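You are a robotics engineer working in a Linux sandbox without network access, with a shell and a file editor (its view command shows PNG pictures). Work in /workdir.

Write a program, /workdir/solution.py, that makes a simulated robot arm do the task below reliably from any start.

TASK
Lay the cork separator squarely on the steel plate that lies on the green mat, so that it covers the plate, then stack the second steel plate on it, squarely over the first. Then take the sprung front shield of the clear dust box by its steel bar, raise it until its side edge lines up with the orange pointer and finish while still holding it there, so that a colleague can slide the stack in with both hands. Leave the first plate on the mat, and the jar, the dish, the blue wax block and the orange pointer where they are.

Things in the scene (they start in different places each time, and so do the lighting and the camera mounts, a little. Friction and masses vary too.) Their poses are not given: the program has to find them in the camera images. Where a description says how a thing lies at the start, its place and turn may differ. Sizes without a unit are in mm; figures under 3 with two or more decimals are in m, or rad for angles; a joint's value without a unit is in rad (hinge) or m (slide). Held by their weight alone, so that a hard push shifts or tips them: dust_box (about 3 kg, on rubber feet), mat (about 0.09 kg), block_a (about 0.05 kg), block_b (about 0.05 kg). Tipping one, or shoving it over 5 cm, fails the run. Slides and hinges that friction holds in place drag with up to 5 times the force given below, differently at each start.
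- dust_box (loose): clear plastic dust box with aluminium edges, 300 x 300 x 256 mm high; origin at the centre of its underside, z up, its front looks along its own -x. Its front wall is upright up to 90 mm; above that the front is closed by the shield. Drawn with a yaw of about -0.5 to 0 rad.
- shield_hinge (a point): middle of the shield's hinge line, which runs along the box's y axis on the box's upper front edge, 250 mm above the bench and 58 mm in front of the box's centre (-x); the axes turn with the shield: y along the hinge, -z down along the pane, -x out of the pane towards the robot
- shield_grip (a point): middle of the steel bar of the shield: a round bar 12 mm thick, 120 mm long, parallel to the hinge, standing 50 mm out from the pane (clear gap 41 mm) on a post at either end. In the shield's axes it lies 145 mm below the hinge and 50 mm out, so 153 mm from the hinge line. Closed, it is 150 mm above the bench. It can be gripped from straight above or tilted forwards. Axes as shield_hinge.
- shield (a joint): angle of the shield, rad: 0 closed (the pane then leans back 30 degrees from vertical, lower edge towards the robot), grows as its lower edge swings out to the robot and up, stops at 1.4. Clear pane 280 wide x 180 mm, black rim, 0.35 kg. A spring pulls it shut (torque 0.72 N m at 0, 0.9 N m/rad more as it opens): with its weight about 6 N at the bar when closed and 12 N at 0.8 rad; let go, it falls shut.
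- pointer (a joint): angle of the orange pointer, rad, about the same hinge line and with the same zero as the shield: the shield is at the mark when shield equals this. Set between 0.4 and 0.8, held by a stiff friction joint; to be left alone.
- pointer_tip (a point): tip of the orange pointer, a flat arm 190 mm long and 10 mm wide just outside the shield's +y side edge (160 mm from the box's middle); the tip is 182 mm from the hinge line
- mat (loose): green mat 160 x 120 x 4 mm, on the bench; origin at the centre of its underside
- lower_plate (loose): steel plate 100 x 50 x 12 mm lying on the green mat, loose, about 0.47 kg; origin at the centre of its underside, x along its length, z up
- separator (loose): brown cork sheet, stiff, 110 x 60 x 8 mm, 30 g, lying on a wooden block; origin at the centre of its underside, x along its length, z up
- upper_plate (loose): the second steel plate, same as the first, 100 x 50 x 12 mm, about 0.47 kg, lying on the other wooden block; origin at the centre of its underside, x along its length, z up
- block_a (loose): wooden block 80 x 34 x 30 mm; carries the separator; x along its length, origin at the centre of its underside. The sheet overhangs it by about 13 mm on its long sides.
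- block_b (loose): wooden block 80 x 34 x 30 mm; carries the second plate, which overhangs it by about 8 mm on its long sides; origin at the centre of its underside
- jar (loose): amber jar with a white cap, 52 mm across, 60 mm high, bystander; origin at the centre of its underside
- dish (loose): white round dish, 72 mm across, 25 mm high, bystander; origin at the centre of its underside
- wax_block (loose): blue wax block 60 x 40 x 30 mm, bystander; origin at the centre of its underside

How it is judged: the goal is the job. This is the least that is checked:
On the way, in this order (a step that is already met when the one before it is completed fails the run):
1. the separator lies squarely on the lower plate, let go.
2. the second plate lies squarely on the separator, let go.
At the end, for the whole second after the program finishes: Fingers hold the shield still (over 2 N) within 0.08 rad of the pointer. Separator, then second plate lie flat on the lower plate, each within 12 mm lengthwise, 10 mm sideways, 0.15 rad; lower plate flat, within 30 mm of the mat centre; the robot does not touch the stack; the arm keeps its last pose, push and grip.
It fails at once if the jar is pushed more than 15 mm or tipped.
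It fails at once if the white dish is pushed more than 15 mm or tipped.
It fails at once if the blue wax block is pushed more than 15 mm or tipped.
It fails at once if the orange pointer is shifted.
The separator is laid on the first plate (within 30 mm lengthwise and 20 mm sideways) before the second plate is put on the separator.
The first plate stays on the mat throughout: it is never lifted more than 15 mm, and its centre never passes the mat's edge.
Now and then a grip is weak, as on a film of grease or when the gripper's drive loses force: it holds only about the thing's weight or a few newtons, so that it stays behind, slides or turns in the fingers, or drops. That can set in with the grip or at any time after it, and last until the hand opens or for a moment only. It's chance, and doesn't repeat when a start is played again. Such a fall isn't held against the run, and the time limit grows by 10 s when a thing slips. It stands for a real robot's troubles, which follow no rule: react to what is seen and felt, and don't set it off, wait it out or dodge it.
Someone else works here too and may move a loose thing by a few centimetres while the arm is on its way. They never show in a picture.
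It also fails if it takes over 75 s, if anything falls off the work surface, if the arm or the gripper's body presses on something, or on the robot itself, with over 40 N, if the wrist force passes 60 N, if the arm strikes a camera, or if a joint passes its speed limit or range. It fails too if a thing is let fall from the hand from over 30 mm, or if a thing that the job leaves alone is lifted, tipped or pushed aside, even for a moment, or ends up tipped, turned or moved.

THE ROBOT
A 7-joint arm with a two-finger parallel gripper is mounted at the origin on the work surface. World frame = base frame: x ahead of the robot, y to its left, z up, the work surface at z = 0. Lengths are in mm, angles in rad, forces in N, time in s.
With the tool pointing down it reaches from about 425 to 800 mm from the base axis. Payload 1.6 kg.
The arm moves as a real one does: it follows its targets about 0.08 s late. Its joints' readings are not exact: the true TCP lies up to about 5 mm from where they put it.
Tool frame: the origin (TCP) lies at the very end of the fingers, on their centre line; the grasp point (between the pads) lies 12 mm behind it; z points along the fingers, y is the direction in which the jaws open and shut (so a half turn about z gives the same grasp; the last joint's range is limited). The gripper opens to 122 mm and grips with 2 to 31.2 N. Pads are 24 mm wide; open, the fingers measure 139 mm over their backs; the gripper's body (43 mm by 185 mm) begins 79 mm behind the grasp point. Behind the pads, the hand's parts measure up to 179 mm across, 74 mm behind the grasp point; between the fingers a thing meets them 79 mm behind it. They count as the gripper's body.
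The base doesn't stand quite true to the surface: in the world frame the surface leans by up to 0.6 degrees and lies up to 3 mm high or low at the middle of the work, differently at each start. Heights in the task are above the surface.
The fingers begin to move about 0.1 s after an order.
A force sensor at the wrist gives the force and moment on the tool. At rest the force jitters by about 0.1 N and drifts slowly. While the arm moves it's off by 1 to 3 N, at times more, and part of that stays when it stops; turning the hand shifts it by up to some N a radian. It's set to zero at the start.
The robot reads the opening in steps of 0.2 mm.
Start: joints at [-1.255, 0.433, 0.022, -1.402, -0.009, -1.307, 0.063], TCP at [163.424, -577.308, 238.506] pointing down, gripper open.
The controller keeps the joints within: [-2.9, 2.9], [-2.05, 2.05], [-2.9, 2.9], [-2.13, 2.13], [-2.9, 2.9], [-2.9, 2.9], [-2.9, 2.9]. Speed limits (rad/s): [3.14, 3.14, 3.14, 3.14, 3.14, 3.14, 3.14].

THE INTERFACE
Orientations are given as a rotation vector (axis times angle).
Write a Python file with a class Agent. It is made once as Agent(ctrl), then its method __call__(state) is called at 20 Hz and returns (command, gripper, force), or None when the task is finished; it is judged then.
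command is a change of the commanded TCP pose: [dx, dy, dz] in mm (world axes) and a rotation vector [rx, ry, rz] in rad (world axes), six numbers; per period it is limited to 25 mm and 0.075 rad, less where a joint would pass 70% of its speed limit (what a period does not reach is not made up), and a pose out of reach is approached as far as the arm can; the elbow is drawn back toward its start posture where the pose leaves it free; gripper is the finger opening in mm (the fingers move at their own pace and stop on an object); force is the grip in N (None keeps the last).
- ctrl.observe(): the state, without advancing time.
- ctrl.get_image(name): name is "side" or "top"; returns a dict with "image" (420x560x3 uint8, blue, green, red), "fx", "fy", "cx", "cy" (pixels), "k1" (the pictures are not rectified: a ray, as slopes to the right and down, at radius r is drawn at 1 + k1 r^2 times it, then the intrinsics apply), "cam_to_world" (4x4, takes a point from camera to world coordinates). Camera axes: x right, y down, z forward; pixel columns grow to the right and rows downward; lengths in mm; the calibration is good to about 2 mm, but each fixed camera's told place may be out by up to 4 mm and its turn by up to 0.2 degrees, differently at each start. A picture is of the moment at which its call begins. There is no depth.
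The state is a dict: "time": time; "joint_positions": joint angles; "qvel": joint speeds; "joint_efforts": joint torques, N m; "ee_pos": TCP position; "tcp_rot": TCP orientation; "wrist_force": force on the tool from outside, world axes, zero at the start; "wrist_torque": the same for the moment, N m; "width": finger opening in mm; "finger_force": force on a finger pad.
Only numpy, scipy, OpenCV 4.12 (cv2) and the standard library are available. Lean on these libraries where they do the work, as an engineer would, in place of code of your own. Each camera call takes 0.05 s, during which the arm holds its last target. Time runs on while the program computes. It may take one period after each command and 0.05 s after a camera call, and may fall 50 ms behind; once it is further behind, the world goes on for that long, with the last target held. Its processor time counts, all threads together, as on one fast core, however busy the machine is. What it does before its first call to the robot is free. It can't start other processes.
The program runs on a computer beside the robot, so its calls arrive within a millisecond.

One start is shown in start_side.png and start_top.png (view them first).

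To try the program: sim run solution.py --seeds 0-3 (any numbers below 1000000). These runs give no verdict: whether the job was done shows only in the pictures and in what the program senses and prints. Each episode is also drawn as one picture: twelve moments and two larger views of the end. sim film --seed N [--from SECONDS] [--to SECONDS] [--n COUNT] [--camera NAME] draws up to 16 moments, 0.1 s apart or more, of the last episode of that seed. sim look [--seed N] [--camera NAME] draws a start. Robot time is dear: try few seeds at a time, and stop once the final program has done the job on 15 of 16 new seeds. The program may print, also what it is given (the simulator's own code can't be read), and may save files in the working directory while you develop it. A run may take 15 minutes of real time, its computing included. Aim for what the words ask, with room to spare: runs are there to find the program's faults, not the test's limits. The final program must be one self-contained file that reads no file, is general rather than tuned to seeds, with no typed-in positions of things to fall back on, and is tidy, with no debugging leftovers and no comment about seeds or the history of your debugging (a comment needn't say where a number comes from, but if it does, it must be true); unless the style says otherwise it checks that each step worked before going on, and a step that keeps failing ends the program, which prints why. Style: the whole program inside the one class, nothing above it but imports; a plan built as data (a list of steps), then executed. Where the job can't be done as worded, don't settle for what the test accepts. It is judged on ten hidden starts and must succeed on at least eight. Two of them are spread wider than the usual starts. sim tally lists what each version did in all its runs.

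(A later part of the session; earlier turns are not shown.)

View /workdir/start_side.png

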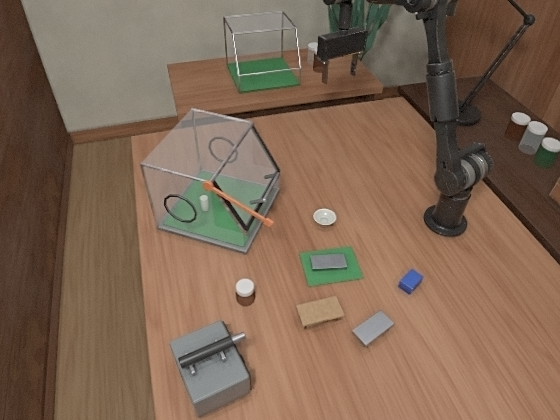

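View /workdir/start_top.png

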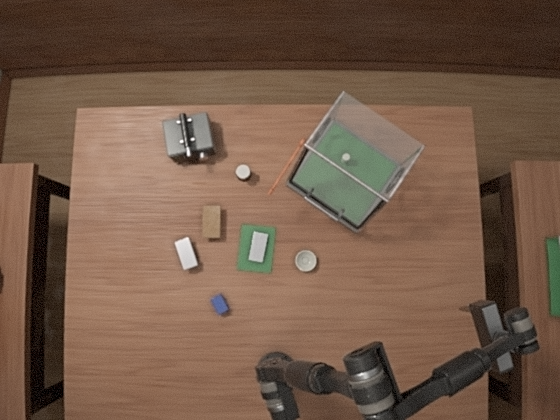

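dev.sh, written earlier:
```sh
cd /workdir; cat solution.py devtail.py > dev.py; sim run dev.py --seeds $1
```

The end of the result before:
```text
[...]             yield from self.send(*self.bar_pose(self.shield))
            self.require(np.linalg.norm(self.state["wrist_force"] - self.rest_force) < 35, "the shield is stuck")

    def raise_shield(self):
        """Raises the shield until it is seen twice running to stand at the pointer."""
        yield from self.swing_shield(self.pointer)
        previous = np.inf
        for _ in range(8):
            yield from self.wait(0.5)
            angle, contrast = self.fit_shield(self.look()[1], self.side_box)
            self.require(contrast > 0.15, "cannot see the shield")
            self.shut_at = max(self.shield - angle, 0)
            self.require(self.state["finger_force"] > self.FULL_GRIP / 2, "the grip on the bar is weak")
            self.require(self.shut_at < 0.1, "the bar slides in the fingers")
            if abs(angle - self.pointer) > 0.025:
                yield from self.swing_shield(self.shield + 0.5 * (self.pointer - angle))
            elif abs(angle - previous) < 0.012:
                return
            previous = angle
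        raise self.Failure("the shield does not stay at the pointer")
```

```bash
cd /workdir; python3 - <<'E'
from ed import *
rep("if score > self.GOOD_FIT and seen > 0.2 and np","if score > self.CLEAR_FIT and seen > 0.2 and np")
block("    def approach","    def step_back",'''    def approach(self, name, hover):
        """Goes to the pose that `hover` gives over a thing, following the thing if it has moved.

        Returns whether the thing was seen there.
        """
        for _ in range(self.ATTEMPTS):
            yield from self.travel(*hover())
            moved = self.resight(name)
            if moved is None:
                yield from self.step_back()
                if self.resight(name) is None:
                    return False
                yield from self.travel(*hover())
                return True
            if moved < self.STILL:
                return True
            print(f"{self.state['time']:.1f} s: taking fresh aim at the {name}")
        return False

''')
rep("        yield from self.approach(name, hover)\n",'''        self.require((yield from self.approach(name, hover)), f"cannot see the {name}")\n''')
block("        yield from self.approach(support, lambda","        goal = self.goal(name)\n        pos, rot",'''        in_sight = yield from self.approach(support, lambda: self.hover_pose(self.goal(name), self.grasp))
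        if in_sight and not self.lies_squarely(support):
            yield from self.step_back()
            self.follow_stack(support, before)
        if not (in_sight and self.lies_squarely(support)):
            yield from self.put_aside(name)
            raise self.Failure(f"the {support} is not where it belongs", resume="pick separator")
        if self.pos[2] > self.HOVER + 1:
            yield from self.travel(*self.hover_pose(self.goal(name), self.grasp))
''')
rep('''        views = self.look([self.held_solid()] if self.held else [])
        pose, score, _ = self.refine''','''        views = self.look([self.solid("upper_plate")] if name == "lower_plate" else [])
        pose, score, _ = self.refine''')
rep("self.look([self.solid(name)] + ([self.held_solid()] if self.held else []))","self.look([self.solid(name)])")
rep("for view in self.look([self.held_solid()]):","for view in self.look():")
rep('''self.find(self.look(), name, goal, goal[2], 20, yaw''','''self.find(self.look(show_held=True), name, goal, goal[2], 20, yaw''')
rep('''    def look(self, hidden=()):
        """Both cameras' pictures as layers; "clear" masks the robot and the given solids."""''','''    def look(self, hidden=(), show_held=False):
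        """Both cameras' pictures as layers; "clear" masks the robot, its load and the given solids."""''')
rep('''        for solid in self.robot_solids() + list(hidden):''','''        load = [self.held_solid()] if self.held and self.held[0] != "bar" and not show_held else []
        for solid in self.robot_solids() + load + list(hidden):''')
block("        over_stack = self.poses[name]","        self.require(found,",'''        if name == "upper_plate" and not (found and self.poses[name][2] > self.goal(name)[2] - 6
                                          and np.linalg.norm(self.poses[name][:2] - self.goal(name)[:2]) < 70):
            goal = self.goal("separator")
            self.hide(views, self.solid(name))
            self.poses["separator"], score, _ = self.find(views, "separator", goal, goal[2], 30)
            if score < self.GOOD_FIT or not self.lies_squarely("separator"):
                raise self.Failure("the separator has been knocked", resume="pick separator")
''')
# reach
rep("    def travel(",'''    @staticmethod
    def reach_margin(pos, rot):
        """How far the wrist is inside the range of distances from the shoulder that the elbow allows."""
        distance = np.linalg.norm(pos + rot.apply([0, 0, -Agent.WRIST]) - [0, 0, Agent.SHOULDER])
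        return min(distance - 446, 885 - distance)

    def travel(''')
rep("    @staticmethod\n    def reach_margin(pos, rot):","    def reach_margin(self, pos, rot):")
rep("-Agent.WRIST]) - [0, 0, Agent.SHOULDER]","-self.WRIST]) - [0, 0, self.SHOULDER]")
rep("tool.apply([0, 0, -306])","tool.apply([0, 0, -self.WRIST])")
rep("    ALL_YAWS =","    WRIST, SHOULDER = 306, 204  # the wrist's centre behind the TCP, the shoulder's above the base\n    ALL_YAWS =")
rep("            return min(gap - 28, room - 4)",'''            reach = min(self.reach_margin(*self.tool_pose(end, (*option, 8))) for end in (pose, goal))
            return min(gap - 28, room - 4, 3 * reach)''')
rep("with room for the fingers and clear of the pointer.","within reach, with room for fingers and hand.")
rep("    BAR_TILT = 0.3\n","")
rep("angle - self.BAR_TILT","angle - self.bar_tilt")
rep("        self.pointer = self.rest_force = None","        self.pointer = self.bar_tilt = self.rest_force = None")
rep('''        self.poses["box"], self.pointer = box, angle
''','''        self.poses["box"], self.pointer = box, angle
        for self.bar_tilt in (0.3, 0.25, 0.2, 0.15):
            if self.reach_margin(*self.bar_pose(0)) > 3:
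                break
''')
rep('''"""Finds the box, and the pointer's angle in the side picture."""''','''"""Finds the box and the pointer's angle, and how far the hand can tilt at the bar."""''')
# mat / box split
rep('''    def green_patches(self, view):
        """Centre, area and yaw of the green patches within the arm's reach."""''','''    def green_patches(self, view, bridge):
        """Centre, area and yaw of the green patches on the bench, joined over gaps of `bridge` mm."""''')
rep('''        mask = (self.sample(view, "green", points) > 0.5) & (np.linalg.norm(points, axis=-1) < 1000)
        mask = cv2.morphologyEx(mask.astype(np.uint8), cv2.MORPH_CLOSE, np.ones((5, 5), np.uint8))''','''        mask = self.sample(view, "green", points) * self.sample(view, "clear", points) > 0.5
        mask &= np.linalg.norm(points, axis=-1) < 1050
        mask = cv2.morphologyEx(np.uint8(mask), cv2.MORPH_CLOSE, np.ones((bridge // step + 1,) * 2, np.uint8))''')
rep('''        middle, _, yaw = max(self.green_patches(views[0]), key=lambda patch: patch[1])
''','''        self.hide(views, self.solid("mat"))
        patches = self.green_patches(views[0], 16)
        self.require(patches, "cannot see the dust box")
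        middle, _, yaw = max(patches, key=lambda patch: patch[1])
''')
block("        patches = self.green_patches(views[0])\n","        for view, pose in zip(views, (top, side))",'''        patches = sorted(self.green_patches(views[0], 0), key=lambda patch: abs(patch[1] - 160 * 120))[:3]
        self.require(patches, "cannot see the mat")
        top, score, _ = max((self.find(views[:1], "mat", patch[0], 4, 40, 1) for patch in patches),
                            key=lambda fit: fit[1])
        self.require(score > 0.3, "cannot find the mat")
        side, _, _ = self.find(views[1:], "mat", top, 4, 20, 1, yaw=top[3])
''')
rep('''self.poses["mat"] = (top[:3] + side[:3]) / 2''','''self.poses["mat"] = (top + side) / 2''')
rep('''(self.poses[name][:3] + self.poses["mat"]) / 2''','''(self.poses[name] + self.poses["mat"]) / 2''')
save()
E
cat > t6.py <<'E'
from util import *
exec(open('solution.py').read())
np.set_printoptions(precision=2,suppress=True,linewidth=200)
for d in load():
    class C:
        def get_image(s,n): return d[n][0]
    A=Agent(C()); A.state=d['st']; A.wait=lambda t:iter(())
    list(A.survey()); print(*[A.poses[n][[0,1,3]] for n in('mat','lower_plate','separator','upper_plate','box')],round(A.pointer,2),A.bar_tilt,A.camera_shift['top'][:2],[A.choose_grasp(n,A.facing(A.poses[n],A.goal(n)[3]),np.empty((0,3))) for n in ('separator','upper_plate')])
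E
python3 t6.py; awk 'length>120{print FNR": "length}' solution.py
```

```text
[489.24 -25.92  -0.25] [491.79 -27.26  -0.24] [535.77 247.7    0.48] [392.16 325.56  -0.39] [ 723.49 -258.85   -0.74] 0.73 0.3 [-3.19 -0.23] [(0, 0, 0), (0, 0, 0)]
[438.15 168.48  -0.04] [429.3  182.97   0.15] [533.17 308.36   0.04] [643.3  227.41   0.32] [ 662.46 -328.58   -0.28] 0.55 0.3 [ 1.71 -3.47] [(0, 0, 0), (0, 0, 0)]
[508.1  198.28   0.7 ] [506.46 215.89   0.62] [519.93 348.46   0.53] [419.67 413.1    0.23] [ 746.31 -304.33   -0.71] 0.65 0.3 [0.99 0.33] [(0, 0, 0), (0, 0, 0)]
[573.85  64.61   0.25] [578.    81.06   0.22] [560.18 190.69  -0.01] [394.36 313.53   0.05] [ 716.48 -287.17   -0.7 ] 0.63 0.3 [1.07 2.19] [(-8, -0.08, 0), (-8, -0.08, 0)]
[615.76  84.45  -0.45] [603.45  96.36  -0.41] [588.99 386.49   0.06] [430.03 366.73  -0.15] [ 646.1  -238.09   -0.6 ] 0.42 0.3 [ 0.94 -0.05] [(0, 0, np.float64(1.5707963267948966)), (0, 0, np.float64(1.5707963267948966))]
[514.39 157.19   0.64] [521.63 180.63   0.67] [423.01 278.69  -0.38] [646.96 209.17  -0.65] [ 623.3  -214.98   -0.46] 0.43 0.3 [-0.44  1.69] [(0, 0, 0), (0, 0, 0)]
[474.82  71.32   0.01] [466.68  62.56  -0.12] [585.27 172.87  -0.26] [466.59 378.86   0.29] [ 714.63 -200.31   -0.56] 0.81 0.3 [1.3  1.12] [(-8, -0.08, 0), (0, 0, 0)]
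[665.53  70.61   0.24] [676.88  75.66   0.79] [536.65 234.     0.25] [538.73 353.32  -0.1 ] [ 625.71 -308.15   -0.63] 0.52 0.3 [0.69 0.23] [(0, 0, 0), (0, 0, 0)]
[490.31 150.92  -0.45] [482.63 141.38  -0.19] [655.77 208.18  -0.41] [476.36 330.15  -0.08] [ 630.4  -393.91   -0.36] 0.69 0.3 [-1.29  2.4 ] [(0, 0, 0), (0, 0, 0)]
[479.9   44.68  -0.26] [468.09  66.35  -0.18] [602.99 274.98  -0.11] [336.38 311.84   0.37] [ 631.28 -352.01   -0.36] 0.76 0.3 [-1.43 -2.31] [(0, 0, 0), (0, 0, 0)]
[493.78 156.64   0.53] [492.04 156.72   0.83] [568.78 366.06   0.58] [419.57 331.6    0.5 ] [ 638.21 -375.61   -0.66] 0.54 0.3 [-0.52 -1.01] [(0, 0, 0), (0, 0, 0)]
[434.45 173.98  -0.18] [439.08 162.1   -0.41] [651.7  160.65  -0.59] [516.52 409.37   0.2 ] [ 747.41 -324.11   -0.67] 0.62 0.3 [-1.34  1.22] [(0, 0, 0), (0, 0, 0)]
[508.12  -5.57   0.51] [516.85   8.28   0.7 ] [557.59 238.03   0.17] [607.33 372.85   0.13] [ 660.76 -245.4    -0.73] 0.45 0.3 [4.25 0.28] [(0, 0, np.float64(-1.5707963267948966)), (0, 0, np.float64(1.5707963267948966))]
[435.83  62.69   0.12] [441.44  39.     0.15] [555.88 296.09   0.24] [549.57 183.89  -0.11] [ 662.04 -266.48   -0.62] 0.44 0.3 [-3.25  0.06] [(0, 0, 0), (0, 0, 0)]
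547: 127
593: 127
778: 126
810: 122
Traceback (most recent call last):
  File "/workdir/t6.py", line 8, in <module>
    list(A.survey()); print(*[A.poses[n][[0,1,3]] for n in('mat','lower_plate','separator','upper_plate','box')],round(A.pointer,2),A.bar_tilt,A.camera_shift['top'][:2],[A.choose_grasp(n,A.facing(A.poses[n],A.goal(n)[3]),np.empty((0,3))) for n in ('separator','upper_plate')])
    ~~~~^^^^^^^^^^^^
  File "<string>", line 584, in survey
  File "<string>", line 105, in require
Agent.Failure: cannot find the lower_plate
```

```bash
cd /workdir; python3 - <<'E'
from ed import *
rep("            return min(gap - 28, room - 4, 3 * reach)","            return min(gap - 28, 5 * (room - 4), 3 * reach, 0) - (12 if option[2] else 0)")
rep("        def margin(option):\n","        def merit(option):\n")
rep("if margin(option) > 0), None) or max(options, key=margin)","if merit(option) == 0), None) or max(options, key=merit)")
save()
E
cat > t7.py <<'E'
from util import *
exec(open('solution.py').read())
np.set_printoptions(precision=2,suppress=True,linewidth=200)
for i,d in enumerate(load()):
    class C:
        def get_image(s,n): return d[n][0]
    A=Agent(C()); A.state=d['st']; V=A.look()
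    P=sorted(A.green_patches(V[0],0),key=lambda p:abs(p[1]-19200))[:3]
    print(i,[(p[0].round(),round(p[1]),round(A.find(V[:1],'mat',p[0],4,40,1)[1],2)) for p in P])
E
python3 t7.py
```

```text
0 [(array([493., -25.]), 19107, np.float64(0.74)), (array([ 786., -313.]), 33016, np.float64(0.43)), (array([ 683., -217.]), 33533, np.float64(0.39))]
1 [(array([436., 171.]), 18731, np.float64(0.73)), (array([ 598., -311.]), 33134, np.float64(0.69)), (array([ 731., -348.]), 35941, np.float64(0.47))]
2 [(array([507., 198.]), 18862, np.float64(0.72)), (array([ 808., -362.]), 31178, np.float64(0.22)), (array([ 705., -272.]), 35748, np.float64(0.34))]
3 [(array([572.,  62.]), 18984, np.float64(0.71)), (array([ 780., -342.]), 32201, np.float64(0.23)), (array([ 678., -256.]), 36457, np.float64(0.31))]
4 [(array([614.,  84.]), 19503, np.float64(0.84)), (array([ 649., -240.]), 75561, np.float64(0.19))]
5 [(array([514., 155.]), 19845, np.float64(0.74)), (array([ 628., -215.]), 77370, np.float64(0.32))]
6 [(array([474.,  70.]), 18096, np.float64(0.69)), (array([ 659., -164.]), 32330, np.float64(0.49)), (array([ 778., -239.]), 37741, np.float64(0.41))]
7 [(array([663.,  70.]), 19206, np.float64(0.81)), (array([ 630., -308.]), 76593, np.float64(0.33))]
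8 [(array([491., 148.]), 19082, np.float64(0.76)), (array([ 569., -379.]), 32892, np.float64(0.64)), (array([ 697., -431.]), 34092, np.float64(0.47))]
9 [(array([481.,  47.]), 19412, np.float64(0.82)), (array([ 571., -330.]), 31586, np.float64(0.6)), (array([ 698., -380.]), 37425, np.float64(0.5))]
10 [(array([494., 157.]), 19175, np.float64(0.79)), (array([ 644., -377.]), 76802, np.float64(0.23))]
11 [(array([436., 172.]), 18078, np.float64(0.62)), (array([ 812., -378.]), 30864, np.float64(0.31)), (array([ 705., -293.]), 35026, np.float64(0.15))]
12 [(array([504.,  -5.]), 19121, np.float64(0.77)), (array([ 612., -204.]), 31929, np.float64(0.34)), (array([ 712., -295.]), 37027, np.float64(0.44))]
13 [(array([439.,  62.]), 18610, np.float64(0.67)), (array([ 613., -228.]), 33965, np.float64(0.36)), (array([ 725., -308.]), 37688, np.float64(0.45))]
14 [(array([628.,  49.]), 19556, np.float64(0.83)), (array([ 768., -339.]), 34880, np.float64(0.57)), (array([ 635., -297.]), 36847, np.float64(0.88))]
15 [(array([421.,  66.]), 18119, np.float64(0.61)), (array([ 678., -115.]), 34088, np.float64(0.49)), (array([ 782., -209.]), 34649, np.float64(0.45))]
16 [(array([511., -23.]), 18863, np.float64(0.7)), (array([ 761., -404.]), 33567, np.float64(0.38)), (array([ 644., -328.]), 38924, np.float64(0.43))]
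17 [(array([588.,  56.]), 18941, np.float64(0.8)), (array([ 643., -390.]), 73358, np.float64(0.24))]
18 [(array([534., 137.]), 17958, np.float64(0.62)), (array([ 560., -198.]), 32556, np.float64(0.64)), (array([ 667., -289.]), 38643, np.float64(0.35))]
19 [(array([487.,  47.]), 19333, np.float64(0.74)), (array([ 610., -203.]), 33954, np.float64(0.4)), (array([ 716., -293.]), 38160, np.float64(0.39))]
20 [(array([468., -66.]), 19300, np.float64(0.81)), (array([ 750., -386.]), 34973, np.float64(0.48)), (array([ 628., -322.]), 35414, np.float64(0.55))]
21 [(array([580.,  24.]), 17450, np.float64(0.56)), (array([ 775., -314.]), 33401, np.float64(0.36)), (array([ 672., -226.]), 35502, np.float64(0.38))]
22 [(array([568.,  61.]), 19248, np.float64(0.74)), (array([ 732., -378.]), 32647, np.float64(0.41)), (array([ 628., -289.]), 37848, np.float64(0.2))]
23 [(array([661.,  89.]), 18623, np.float64(0.74)), (array([ 655., -411.]), 72416, np.float64(0.27))]
```

```bash
cd /workdir; python3 - <<'E'
from ed import *
block("        patches = sorted(self.green_patches","        self.require(score > 0.3",'''        patches = self.green_patches(views[0], 0)
        self.require(patches, "cannot see the mat")
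        middle, _, _ = min(patches, key=lambda patch: abs(np.log((patch[1] + 1) / np.prod(self.SHAPES["mat"][:2]))))
        top, score, _ = self.find(views[:1], "mat", middle, 4, 40, 1)
''')
rep('''        return pose[:3] + self.turn(pose).apply(self.corners((0, 0, -thickness / 2), np.array([length, width, thickness]) / 2))''','''        half = np.array([length, width, thickness]) / 2
        return pose[:3] + self.turn(pose).apply(self.corners((0, 0, -half[2]), half))''')
rep('''            self.bumps += [top + self.hand_shift + rot.apply([x, y * (span / 2 + 15), 0]) for x in (-12, 12) for y in (-1, 1)]''','''            self.bumps += list(top + self.hand_shift + rot.apply(self.corners(0, [12, span / 2 + 15, 0])))''')
rep('''            self.require((yield from self.touch(self.DOWN, pos + 10 * self.DOWN)), f"the {name} found nothing to rest on")''','''            rests = yield from self.touch(self.DOWN, pos + 10 * self.DOWN)
            self.require(rests, f"the {name} found nothing to rest on")''')
rep('''        solids = [tcp + self.hand_shift + tool.apply(self.corners(*part)) for part in self.HAND + fingers]''','''        solids = [tcp + self.hand_shift + tool.apply(self.corners(*part)) for part in self.HAND + fingers]''')
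save()
E
python3 t6.py | cut -c1-230; awk 'length>120{print FNR": "$0}' solution.py
```

```text
[489.24 -25.92  -0.25] [491.79 -27.26  -0.24] [535.77 247.7    0.48] [392.16 325.56  -0.39] [ 723.49 -258.85   -0.74] 0.73 0.3 [-3.19 -0.23] [(0, 0, 0), (0, 0, 0)]
[438.15 168.48  -0.04] [429.3  182.97   0.15] [533.17 308.36   0.04] [643.3  227.41   0.32] [ 662.46 -328.58   -0.28] 0.55 0.3 [ 1.71 -3.47] [(0, 0, 0), (0, 0, 0)]
[508.1  198.28   0.7 ] [506.46 215.89   0.62] [519.93 348.46   0.53] [419.67 413.1    0.23] [ 746.31 -304.33   -0.71] 0.65 0.3 [0.99 0.33] [(0, 0, 0), (0, 0, 0)]
[573.85  64.61   0.25] [578.    81.06   0.22] [560.18 190.69  -0.01] [394.36 313.53   0.05] [ 716.48 -287.17   -0.7 ] 0.63 0.3 [1.07 2.19] [(-8, -0.08, 0), (-8, -0.08, 0)]
[615.76  84.45  -0.45] [603.45  96.36  -0.41] [588.99 386.49   0.06] [430.03 366.73  -0.15] [ 646.1  -238.09   -0.6 ] 0.42 0.3 [ 0.94 -0.05] [(-16, -0.4, 0), (-16, -0.4, 0)]
[514.39 157.19   0.64] [521.63 180.63   0.67] [423.01 278.69  -0.38] [646.96 209.17  -0.65] [ 623.3  -214.98   -0.46] 0.43 0.3 [-0.44  1.69] [(0, 0, 0), (0, 0, 0)]
[474.82  71.32   0.01] [466.68  62.56  -0.12] [585.27 172.87  -0.26] [466.59 378.86   0.29] [ 714.63 -200.31   -0.56] 0.81 0.3 [1.3  1.12] [(-8, -0.08, 0), (0, 0, 0)]
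[665.53  70.61   0.24] [676.88  75.66   0.79] [536.65 234.     0.25] [538.73 353.32  -0.1 ] [ 625.71 -308.15   -0.63] 0.52 0.3 [0.69 0.23] [(0, 0, 0), (0, 0, 0)]
[490.31 150.92  -0.45] [482.63 141.38  -0.19] [655.77 208.18  -0.41] [476.36 330.15  -0.08] [ 630.4  -393.91   -0.36] 0.69 0.3 [-1.29  2.4 ] [(0, 0, 0), (0, 0, 0)]
[479.9   44.68  -0.26] [468.09  66.35  -0.18] [602.99 274.98  -0.11] [336.38 311.84   0.37] [ 631.28 -352.01   -0.36] 0.76 0.3 [-1.43 -2.31] [(0, 0, 0), (0, 0, 0)]
[493.78 156.64   0.53] [492.04 156.72   0.83] [568.78 366.06   0.58] [419.57 331.6    0.5 ] [ 638.21 -375.61   -0.66] 0.54 0.3 [-0.52 -1.01] [(0, 0, 0), (0, 0, 0)]
[434.45 173.98  -0.18] [439.08 162.1   -0.41] [651.7  160.65  -0.59] [516.52 409.37   0.2 ] [ 747.41 -324.11   -0.67] 0.62 0.3 [-1.34  1.22] [(0, 0, 0), (0, 0, 0)]
[508.12  -5.57   0.51] [516.85   8.28   0.7 ] [557.59 238.03   0.17] [607.33 372.85   0.13] [ 660.76 -245.4    -0.73] 0.45 0.3 [4.25 0.28] [(10, 0.16, 0), (10, 0.16, 0)]
[435.83  62.69   0.12] [441.44  39.     0.15] [555.88 296.09   0.24] [549.57 183.89  -0.11] [ 662.04 -266.48   -0.62] 0.44 0.3 [-3.25  0.06] [(0, 0, 0), (0, 0, 0)]
[631.46  46.82  -0.14] [633.86  52.14  -0.1 ] [511.38 234.55  -0.59] [450.67 158.27  -0.48] [ 695.97 -315.88   -0.32] 0.68 0.3 [ 1.75 -1.84] [(0, 0, 0), (0, 0, 0)]
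[420.65  66.96  -0.25] [433.43  64.86  -0.4 ] [533.23 218.43  -0.16] [356.71 290.36  -0.23] [ 723.15 -159.85   -0.73] 0.63 0.3 [-0.59  0.92] [(0, 0, 0), (0, 0, 0)]
[513.52 -25.06  -0.73] [516.56 -37.8   -0.81] [573.11 349.87   0.08] [524.44 188.44  -0.02] [ 692.93 -360.25   -0.58] 0.66 0.3 [ 2.16 -1.79] [(0, 0, 0), (0, 0, 0)]
[590.73  52.83   0.18] [580.48  46.21   0.05] [628.85 293.1    0.13] [410.17 259.49  -0.05] [ 640.31 -389.92   -0.56] 0.48 0.3 [ 2.29 -3.96] [(0, 0, 0), (0, 0, 0)]
[534.26 134.26  -0.32] [547.48 140.57  -0.34] [510.54 268.73  -0.09] [498.32 396.47   0.38] [ 615.37 -250.02   -0.71] 0.51 0.3 [ 0.59 -3.21] [(0, 0, 0), (0, 0, 0)]
[487.75  49.35  -0.21] [473.4   54.46   0.22] [510.21 192.     0.24] [396.44 406.46   0.36] [ 659.89 -245.56   -0.71] 0.79 0.3 [0.36 1.47] [(0, 0, 0), (0, 0, 0)]
[470.19 -67.07  -0.52] [470.06 -74.19  -0.77] [555.16 144.82  -0.15] [392.01 257.61  -0.34] [ 680.44 -346.63   -0.49] 0.56 0.3 [ 2.02 -0.17] [(0, 0, 0), (0, 0, 0)]
[578.4   22.95  -0.11] [581.1   15.62   0.03] [628.07 255.72   0.1 ] [404.93 387.33   0.16] [ 711.19 -263.67   -0.71] 0.67 0.3 [-3.71 -1.62] [(0, 0, 0), (0, 0, 0)]
[567.27  60.49   0.35] [565.35  74.86   0.35] [610.01 235.47  -0.17] [369.96 274.93  -0.25] [ 671.18 -326.11   -0.7 ] 0.67 0.3 [-1.44 -0.3 ] [(0, 0, 0), (0, 0, 0)]
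[662.93  90.87   0.02] [663.72  80.92   0.14] [479.04 300.52   0.34] [630.48 299.45   0.24] [ 649.39 -403.54   -0.43] 0.58 0.3 [-0.83  1.53] [(0, 0, 0), (0, 0, 0)]
547:         self.require((yield from self.touch(self.DOWN, self.pos * [1, 1, 0] + 12 * self.DOWN)), "nothing to rest the piece on")
```

```bash
cd /workdir; python3 - <<'E'
from ed import *
rep('''        self.require((yield from self.touch(self.DOWN, self.pos * [1, 1, 0] + 12 * self.DOWN)), "nothing to rest the piece on")''','''        rests = yield from self.touch(self.DOWN, np.r_[self.pos[:2], -12])
        self.require(rests, "nothing to rest the piece on")''')
save()
E
sim run solution.py --seeds 100-107
```

```text
seed 100: ran (62.01 s, 1.86 s of it while the program computed)
  peaks (forces smoothed over 0.04 s; joint_speed as a share of its limit): {'wrist_N': 11.69, 'joint_speed': 0.37}
  printed:
    27.0 s, pick plate: the upper_plate slipped out of the fingers
    The stack is built and the shield is held at the pointer.
seed 101: ran (51.8 s, 1.25 s of it while the program computed)
  peaks (forces smoothed over 0.04 s; joint_speed as a share of its limit): {'wrist_N': 8.2, 'joint_speed': 0.55}
  printed:
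    The stack is built and the shield is held at the pointer.
seed 102: ran (42.31 s, 2.91 s of it while the program computed)
  peaks (forces smoothed over 0.04 s; joint_speed as a share of its limit): {'wrist_N': 13.2, 'joint_speed': 0.27}
  printed:
    14.6 s, pick separator: the separator slipped out of the fingers
    23.7 s, pick separator: the hand ran into something
    32.2 s, pick separator: the hand ran into something
    40.5 s, pick separator: the hand ran into something
    Giving up: 'pick separator' failed 4 times.
seed 103: ran (46.41 s, 1.16 s of it while the program computed)
  peaks (forces smoothed over 0.04 s; joint_speed as a share of its limit): {'wrist_N': 11.19, 'joint_speed': 0.59}
  printed:
    The stack is built and the shield is held at the pointer.
seed 104: ran (43.26 s, 1.26 s of it while the program computed)
  peaks (forces smoothed over 0.04 s; joint_speed as a share of its limit): {'wrist_N': 9.77, 'joint_speed': 0.61}
  printed:
    The stack is built and the shield is held at the pointer.
seed 105: ran (44.74 s, 1.14 s of it while the program computed)
  peaks (forces smoothed over 0.04 s; joint_speed as a share of its limit): {'wrist_N': 9.45, 'joint_speed': 0.56}
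  printed:
    The stack is built and the shield is held at the pointer.
seed 106: ran (43.78 s, 1.28 s of it while the program computed)
  peaks (forces smoothed over 0.04 s; joint_speed as a share of its limit): {'wrist_N': 13.1, 'joint_speed': 0.48}
  printed:
    The stack is built and the shield is held at the pointer.
seed 107: ran (46.84 s, 1.14 s of it while the program computed)
  peaks (forces smoothed over 0.04 s; joint_speed as a share of its limit): {'wrist_N': 10.25, 'joint_speed': 0.46}
  printed:
    The stack is built and the shield is held at the pointer.
seed 100 drawn, picture: /workdir/pics/film_62_100.png
seed 101 drawn, picture: /workdir/pics/film_62_101.png
seed 102 drawn, picture: /workdir/pics/film_62_102.png
seed 103 drawn, picture: /workdir/pics/film_62_103.png
seed 104 drawn, picture: /workdir/pics/film_62_104.png
seed 105 drawn, picture: /workdir/pics/film_62_105.png
seed 106 drawn, picture: /workdir/pics/film_62_106.png
seed 107 drawn, picture: /workdir/pics/film_62_107.png
8 run
```

```bash
cd /workdir; sim film --seed 102 --from 13 --to 24.5 --n 16
```

View /workdir/pics/film_62_102.png

```text
picture: /workdir/pics/part_1_102.png
```

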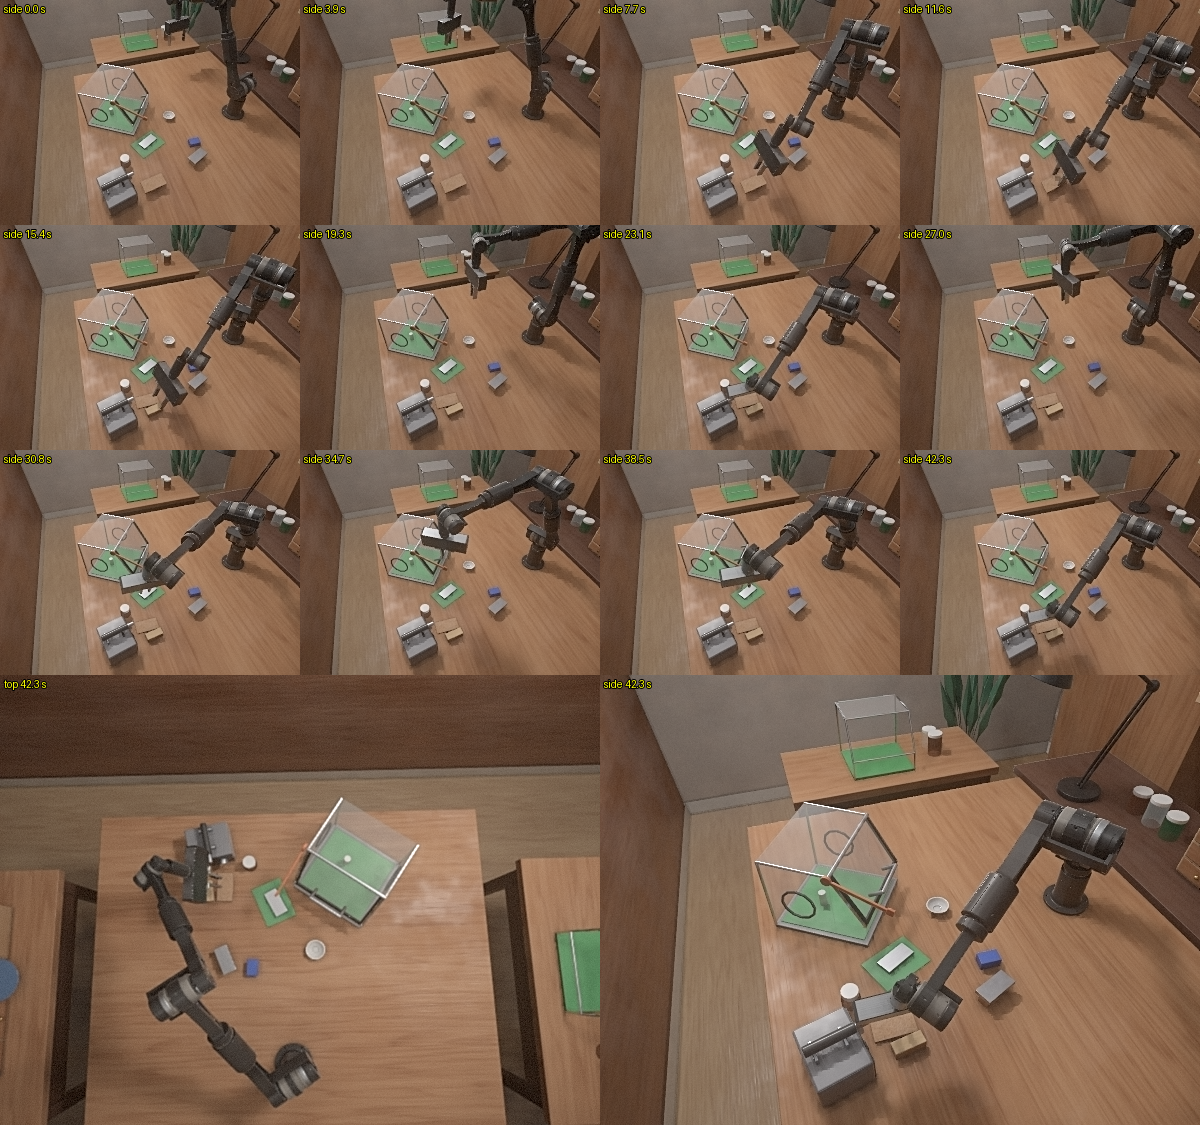

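View /workdir/pics/part_1_102.png

```bash
cd /workdir; sh dev.sh 102 ""
```

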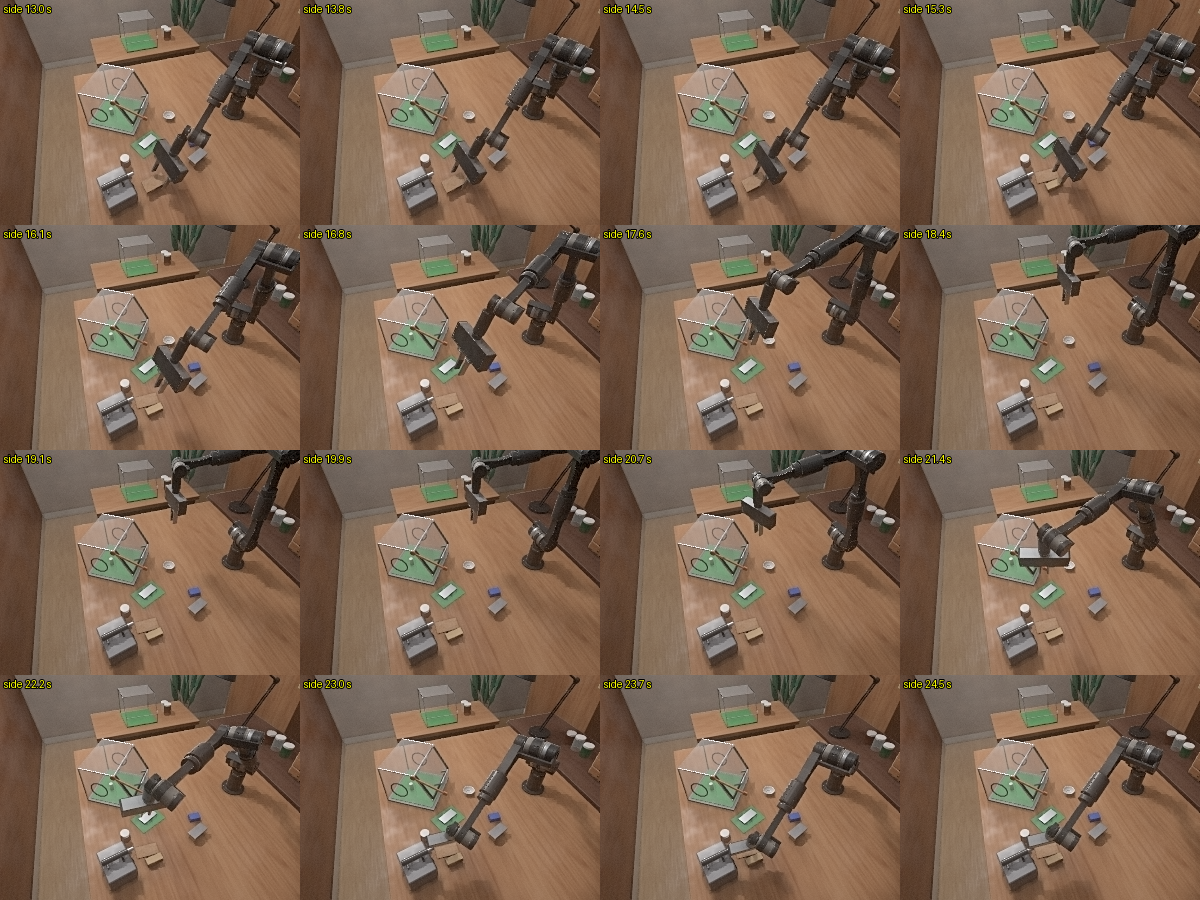

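```text
seed 102: ran (85.88 s, 2.43 s of it while the program computed)
  peaks (forces smoothed over 0.04 s; joint_speed as a share of its limit): {'wrist_N': 17.25, 'joint_speed': 0.54}
  printed:
    0.0 >> survey hs [0. 0. 0.]
         0.1 find lower_plate [590.17  55.34  16.     0.48] d [-5.91 -7.19  0.08] score 1.25 seen 1.00
         0.1 find separator [641.36 312.41  38.     0.13] d [140.55 210.19  -0.27] score 1.20 seen 1.00
         0.1 find upper_plate [378.44 242.89  42.     0.39] d [-128.83  247.55   -0.01] score 1.16 seen 1.00
    0.1 >> pick separator hs [0. 0. 0.]
         grasp (-16, -0.4, 0)
    FAULT None
         7.9 refine separator [641.12 312.11  38.     0.13   0.     0.  ] d [-0.27 -0.26  0.  ] score 1.20 seen 0.80
         grasp (-16, -0.4, 0)
         11.9 refine separator [636.14 309.85  38.     0.18   0.     0.  ] d [-5.5  -1.88  0.05] score 1.11 seen 0.65
    14.5 s, pick separator: the separator slipped out of the fingers
    15.5 >> pick separator hs [ 0.    0.   -3.22]
         19.0 refine separator [637.02 306.73  38.65   0.21  -0.02   0.01] d [-0.09  0.    0.  ] score 1.22 seen 1.00
         grasp (-16, -0.4, 0)
         23.2 refine separator [636.25 306.55  38.74   0.21   0.     0.  ] d [-0.89 -0.02  0.  ] score 1.25 seen 0.70
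         grasp (-16, -0.4, 0)
         25.9 refine separator [640.87 306.07  38.74   0.28   0.     0.  ] d [ 3.53 -1.44  0.08] score 0.64 seen 0.70
         25.9 find separator [630.19 303.22  38.74   0.28] d [-7.5  -2.02  0.07] score 1.12 seen 0.70
    29.1 s, pick separator: the separator slipped out of the fingers
    30.1 >> pick separator hs [ 0.    0.   -3.22]
         33.6 refine separator [629.76 298.13  38.78   0.38  -0.01   0.02] d [-0.06  0.12  0.  ] score 1.17 seen 1.00
         grasp (-16, -0.4, 0)
         37.6 refine separator [628.94 297.29  39.21   0.39   0.     0.  ] d [-1.14 -0.37  0.01] score 1.18 seen 0.75
         grasp (-16, -0.4, 0)
         40.4 refine separator [632.38 298.    39.21   0.37   0.     0.  ] d [ 2.33 -0.97 -0.01] score 0.64 seen 0.80
         40.4 find separator [624.16 294.93  39.21   0.37] d [-6.45 -0.79 -0.01] score 1.07 seen 0.75
    43.8 >> lay separator hs [ 0.    0.   -3.22]
         47.4 refine lower_plate [589.56  54.48  16.     0.49   0.     0.  ] d [-0.94 -0.48  0.02] score 1.46 seen 0.56
         51.5 find separator [594.22  55.7   24.     0.48] d [ 3.77 -1.54  0.  ] score 1.05 seen 0.55
    52.6 >> check separator hs [ 0.    0.   -3.22]
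         54.5 find separator [594.35  55.97  24.     0.47] d [ 4.   -1.36 -0.  ] score 0.93 seen 1.00
         54.5 find lower_plate [581.17  28.34  16.     0.42] d [-20.38 -19.86  -0.06] score 0.00 seen 0.00
    54.5 >> pick plate hs [ 0.    0.   -3.22]
         grasp (0, 0.4, np.float64(1.5707963267948966))
         58.2 refine upper_plate [378.29 242.82  42.     0.39   0.     0.  ] d [-0.17 -0.    0.  ] score 1.06 seen 0.78
         grasp (0, 0.4, np.float64(1.5707963267948966))
         61.7 refine upper_plate [376.36 242.62  42.     0.42   0.     0.  ] d [-2.03  0.54  0.03] score 0.92 seen 0.50
    64.8 >> lay plate hs [ 0.    0.   -1.35]
         66.6 refine separator [594.17  56.51  24.     0.48   0.     0.  ] d [0.09 0.57 0.01] score 1.02 seen 0.65
         68.5 find upper_plate [584.7   55.98  36.     0.48] d [-4.56  3.08  0.  ] score 1.17 seen 0.22
    log 592_64
    69.6 >> check plate hs [ 0.    0.   -1.35]
         71.2 find upper_plate [590.44  57.4   36.     0.47] d [ 1.19  1.71 -0.  ] score 1.31 seen 1.00
    71.2 >> grip bar hs [ 0.    0.   -1.35]
         box [ 706.54 -225.39    0.     -0.6 ] 0.12 [ 692.94 -222.55    0.     -0.6 ]
    73.6 s: the dust box is not where it was
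    log 592_64
         box [ 712.29 -309.15    0.      1.09] 0.85 [ 692.94 -222.55    0.     -0.6 ]
         box [ 713.97 -308.78    0.      1.11] 0.94 [ 692.94 -222.55    0.     -0.6 ]
         box [ 710.79 -309.83    0.     -0.47] 2.01 [ 692.94 -222.55    0.     -0.6 ]
         box [ 711.17 -309.77    0.     -0.47] 2.02 [ 692.94 -222.55    0.     -0.6 ]
         box [ 710.93 -310.17    0.     -0.47] 2.04 [ 710.79 -309.83    0.     -0.47]
    log 592_64
    81.5 >> raise shield hs [ 0.    0.   -1.35]
         shield 0.470 c 0.77 ptr 0.474 cmd 0.474 F [ 1.68 -1.43 -8.85] [ 0.    0.   -1.35]
         shield 0.470 c 0.77 ptr 0.474 cmd 0.474 F [ 1.18 -0.87 -9.1 ] [ 0.    0.   -1.35]
    The stack is built and the shield is held at the pointer.
    log 592_64
seed 102 drawn, picture: /workdir/pics/film_63_102.png
1 run
```

```bash
cd /workdir; cat > t5.py <<'E'
from rp import *
R=list(replay('592_64')); A,V,d=R[0]; A.measure_box(V); b=A.poses['box']
for A,V,d in R: 
    r=A.fit_box(V,b,2); print(round(A.state['time'],1),r[0][[0,1,3]],round(r[1],2),A.state['ee_pos'])
E
python3 t5.py
```

View /workdir/pics/film_63_102.png

```text
0.1 [ 692.99 -222.54   -0.6 ] 2.1 [ 168.85 -574.04  230.68]
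7.9 [ 692.94 -222.55   -0.6 ] 2.09 [621.52 307.91  96.58]
11.9 [ 692.9  -222.43   -0.6 ] 2.08 [625.01 310.65  58.27]
19.0 [ 692.94 -222.55   -0.6 ] 2.12 [ 376.22 -134.6   311.39]
23.2 [ 692.99 -222.54   -0.6 ] 2.08 [622.54 304.93  88.  ]
25.9 [ 692.94 -222.55   -0.6 ] 2.09 [620.94 303.96  76.4 ]
33.6 [ 692.81 -222.43   -0.6 ] 2.12 [ 376.26 -134.52  311.38]
37.6 [ 692.94 -222.55   -0.6 ] 2.09 [616.27 293.31  88.08]
40.4 [ 693.   -222.38   -0.6 ] 2.09 [614.56 292.43  76.25]
47.4 [ 706.18 -223.78   -0.61] 0.2 [574.95  49.65  85.49]
51.5 [ 705.76 -224.88   -0.6 ] 0.15 [579.52  46.77  24.82]
54.5 [ 706.49 -225.78   -0.6 ] 0.2 [577.29  46.53 223.24]
58.2 [ 706.29 -225.45   -0.6 ] 0.15 [380.3  243.66  88.29]
61.7 [ 706.14 -225.49   -0.6 ] 0.15 [379.26 243.5   60.63]
66.6 [ 706.24 -225.28   -0.6 ] 0.14 [590.74  53.45  86.1 ]
68.5 [ 706.08 -225.6    -0.6 ] 0.14 [591.98  55.55  32.54]
71.2 [ 705.45 -223.8    -0.6 ] 0.17 [591.69  54.65 221.06]
73.6 [ 706.54 -225.39   -0.6 ] 0.12 [ 531.49 -107.87  226.61]
75.4 [ 706.3  -225.64   -0.6 ] 0.15 [385.93 113.03 308.67]
77.5 [ 706.74 -240.61   -0.53] 0.13 [ 534.2  -222.89  224.28]
83.9 [ 694.52 -225.98   -0.58] 0.11 [ 524.21 -214.47  199.68]
84.5 [ 694.88 -225.97   -0.58] 0.12 [ 524.27 -214.49  199.5 ]
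```

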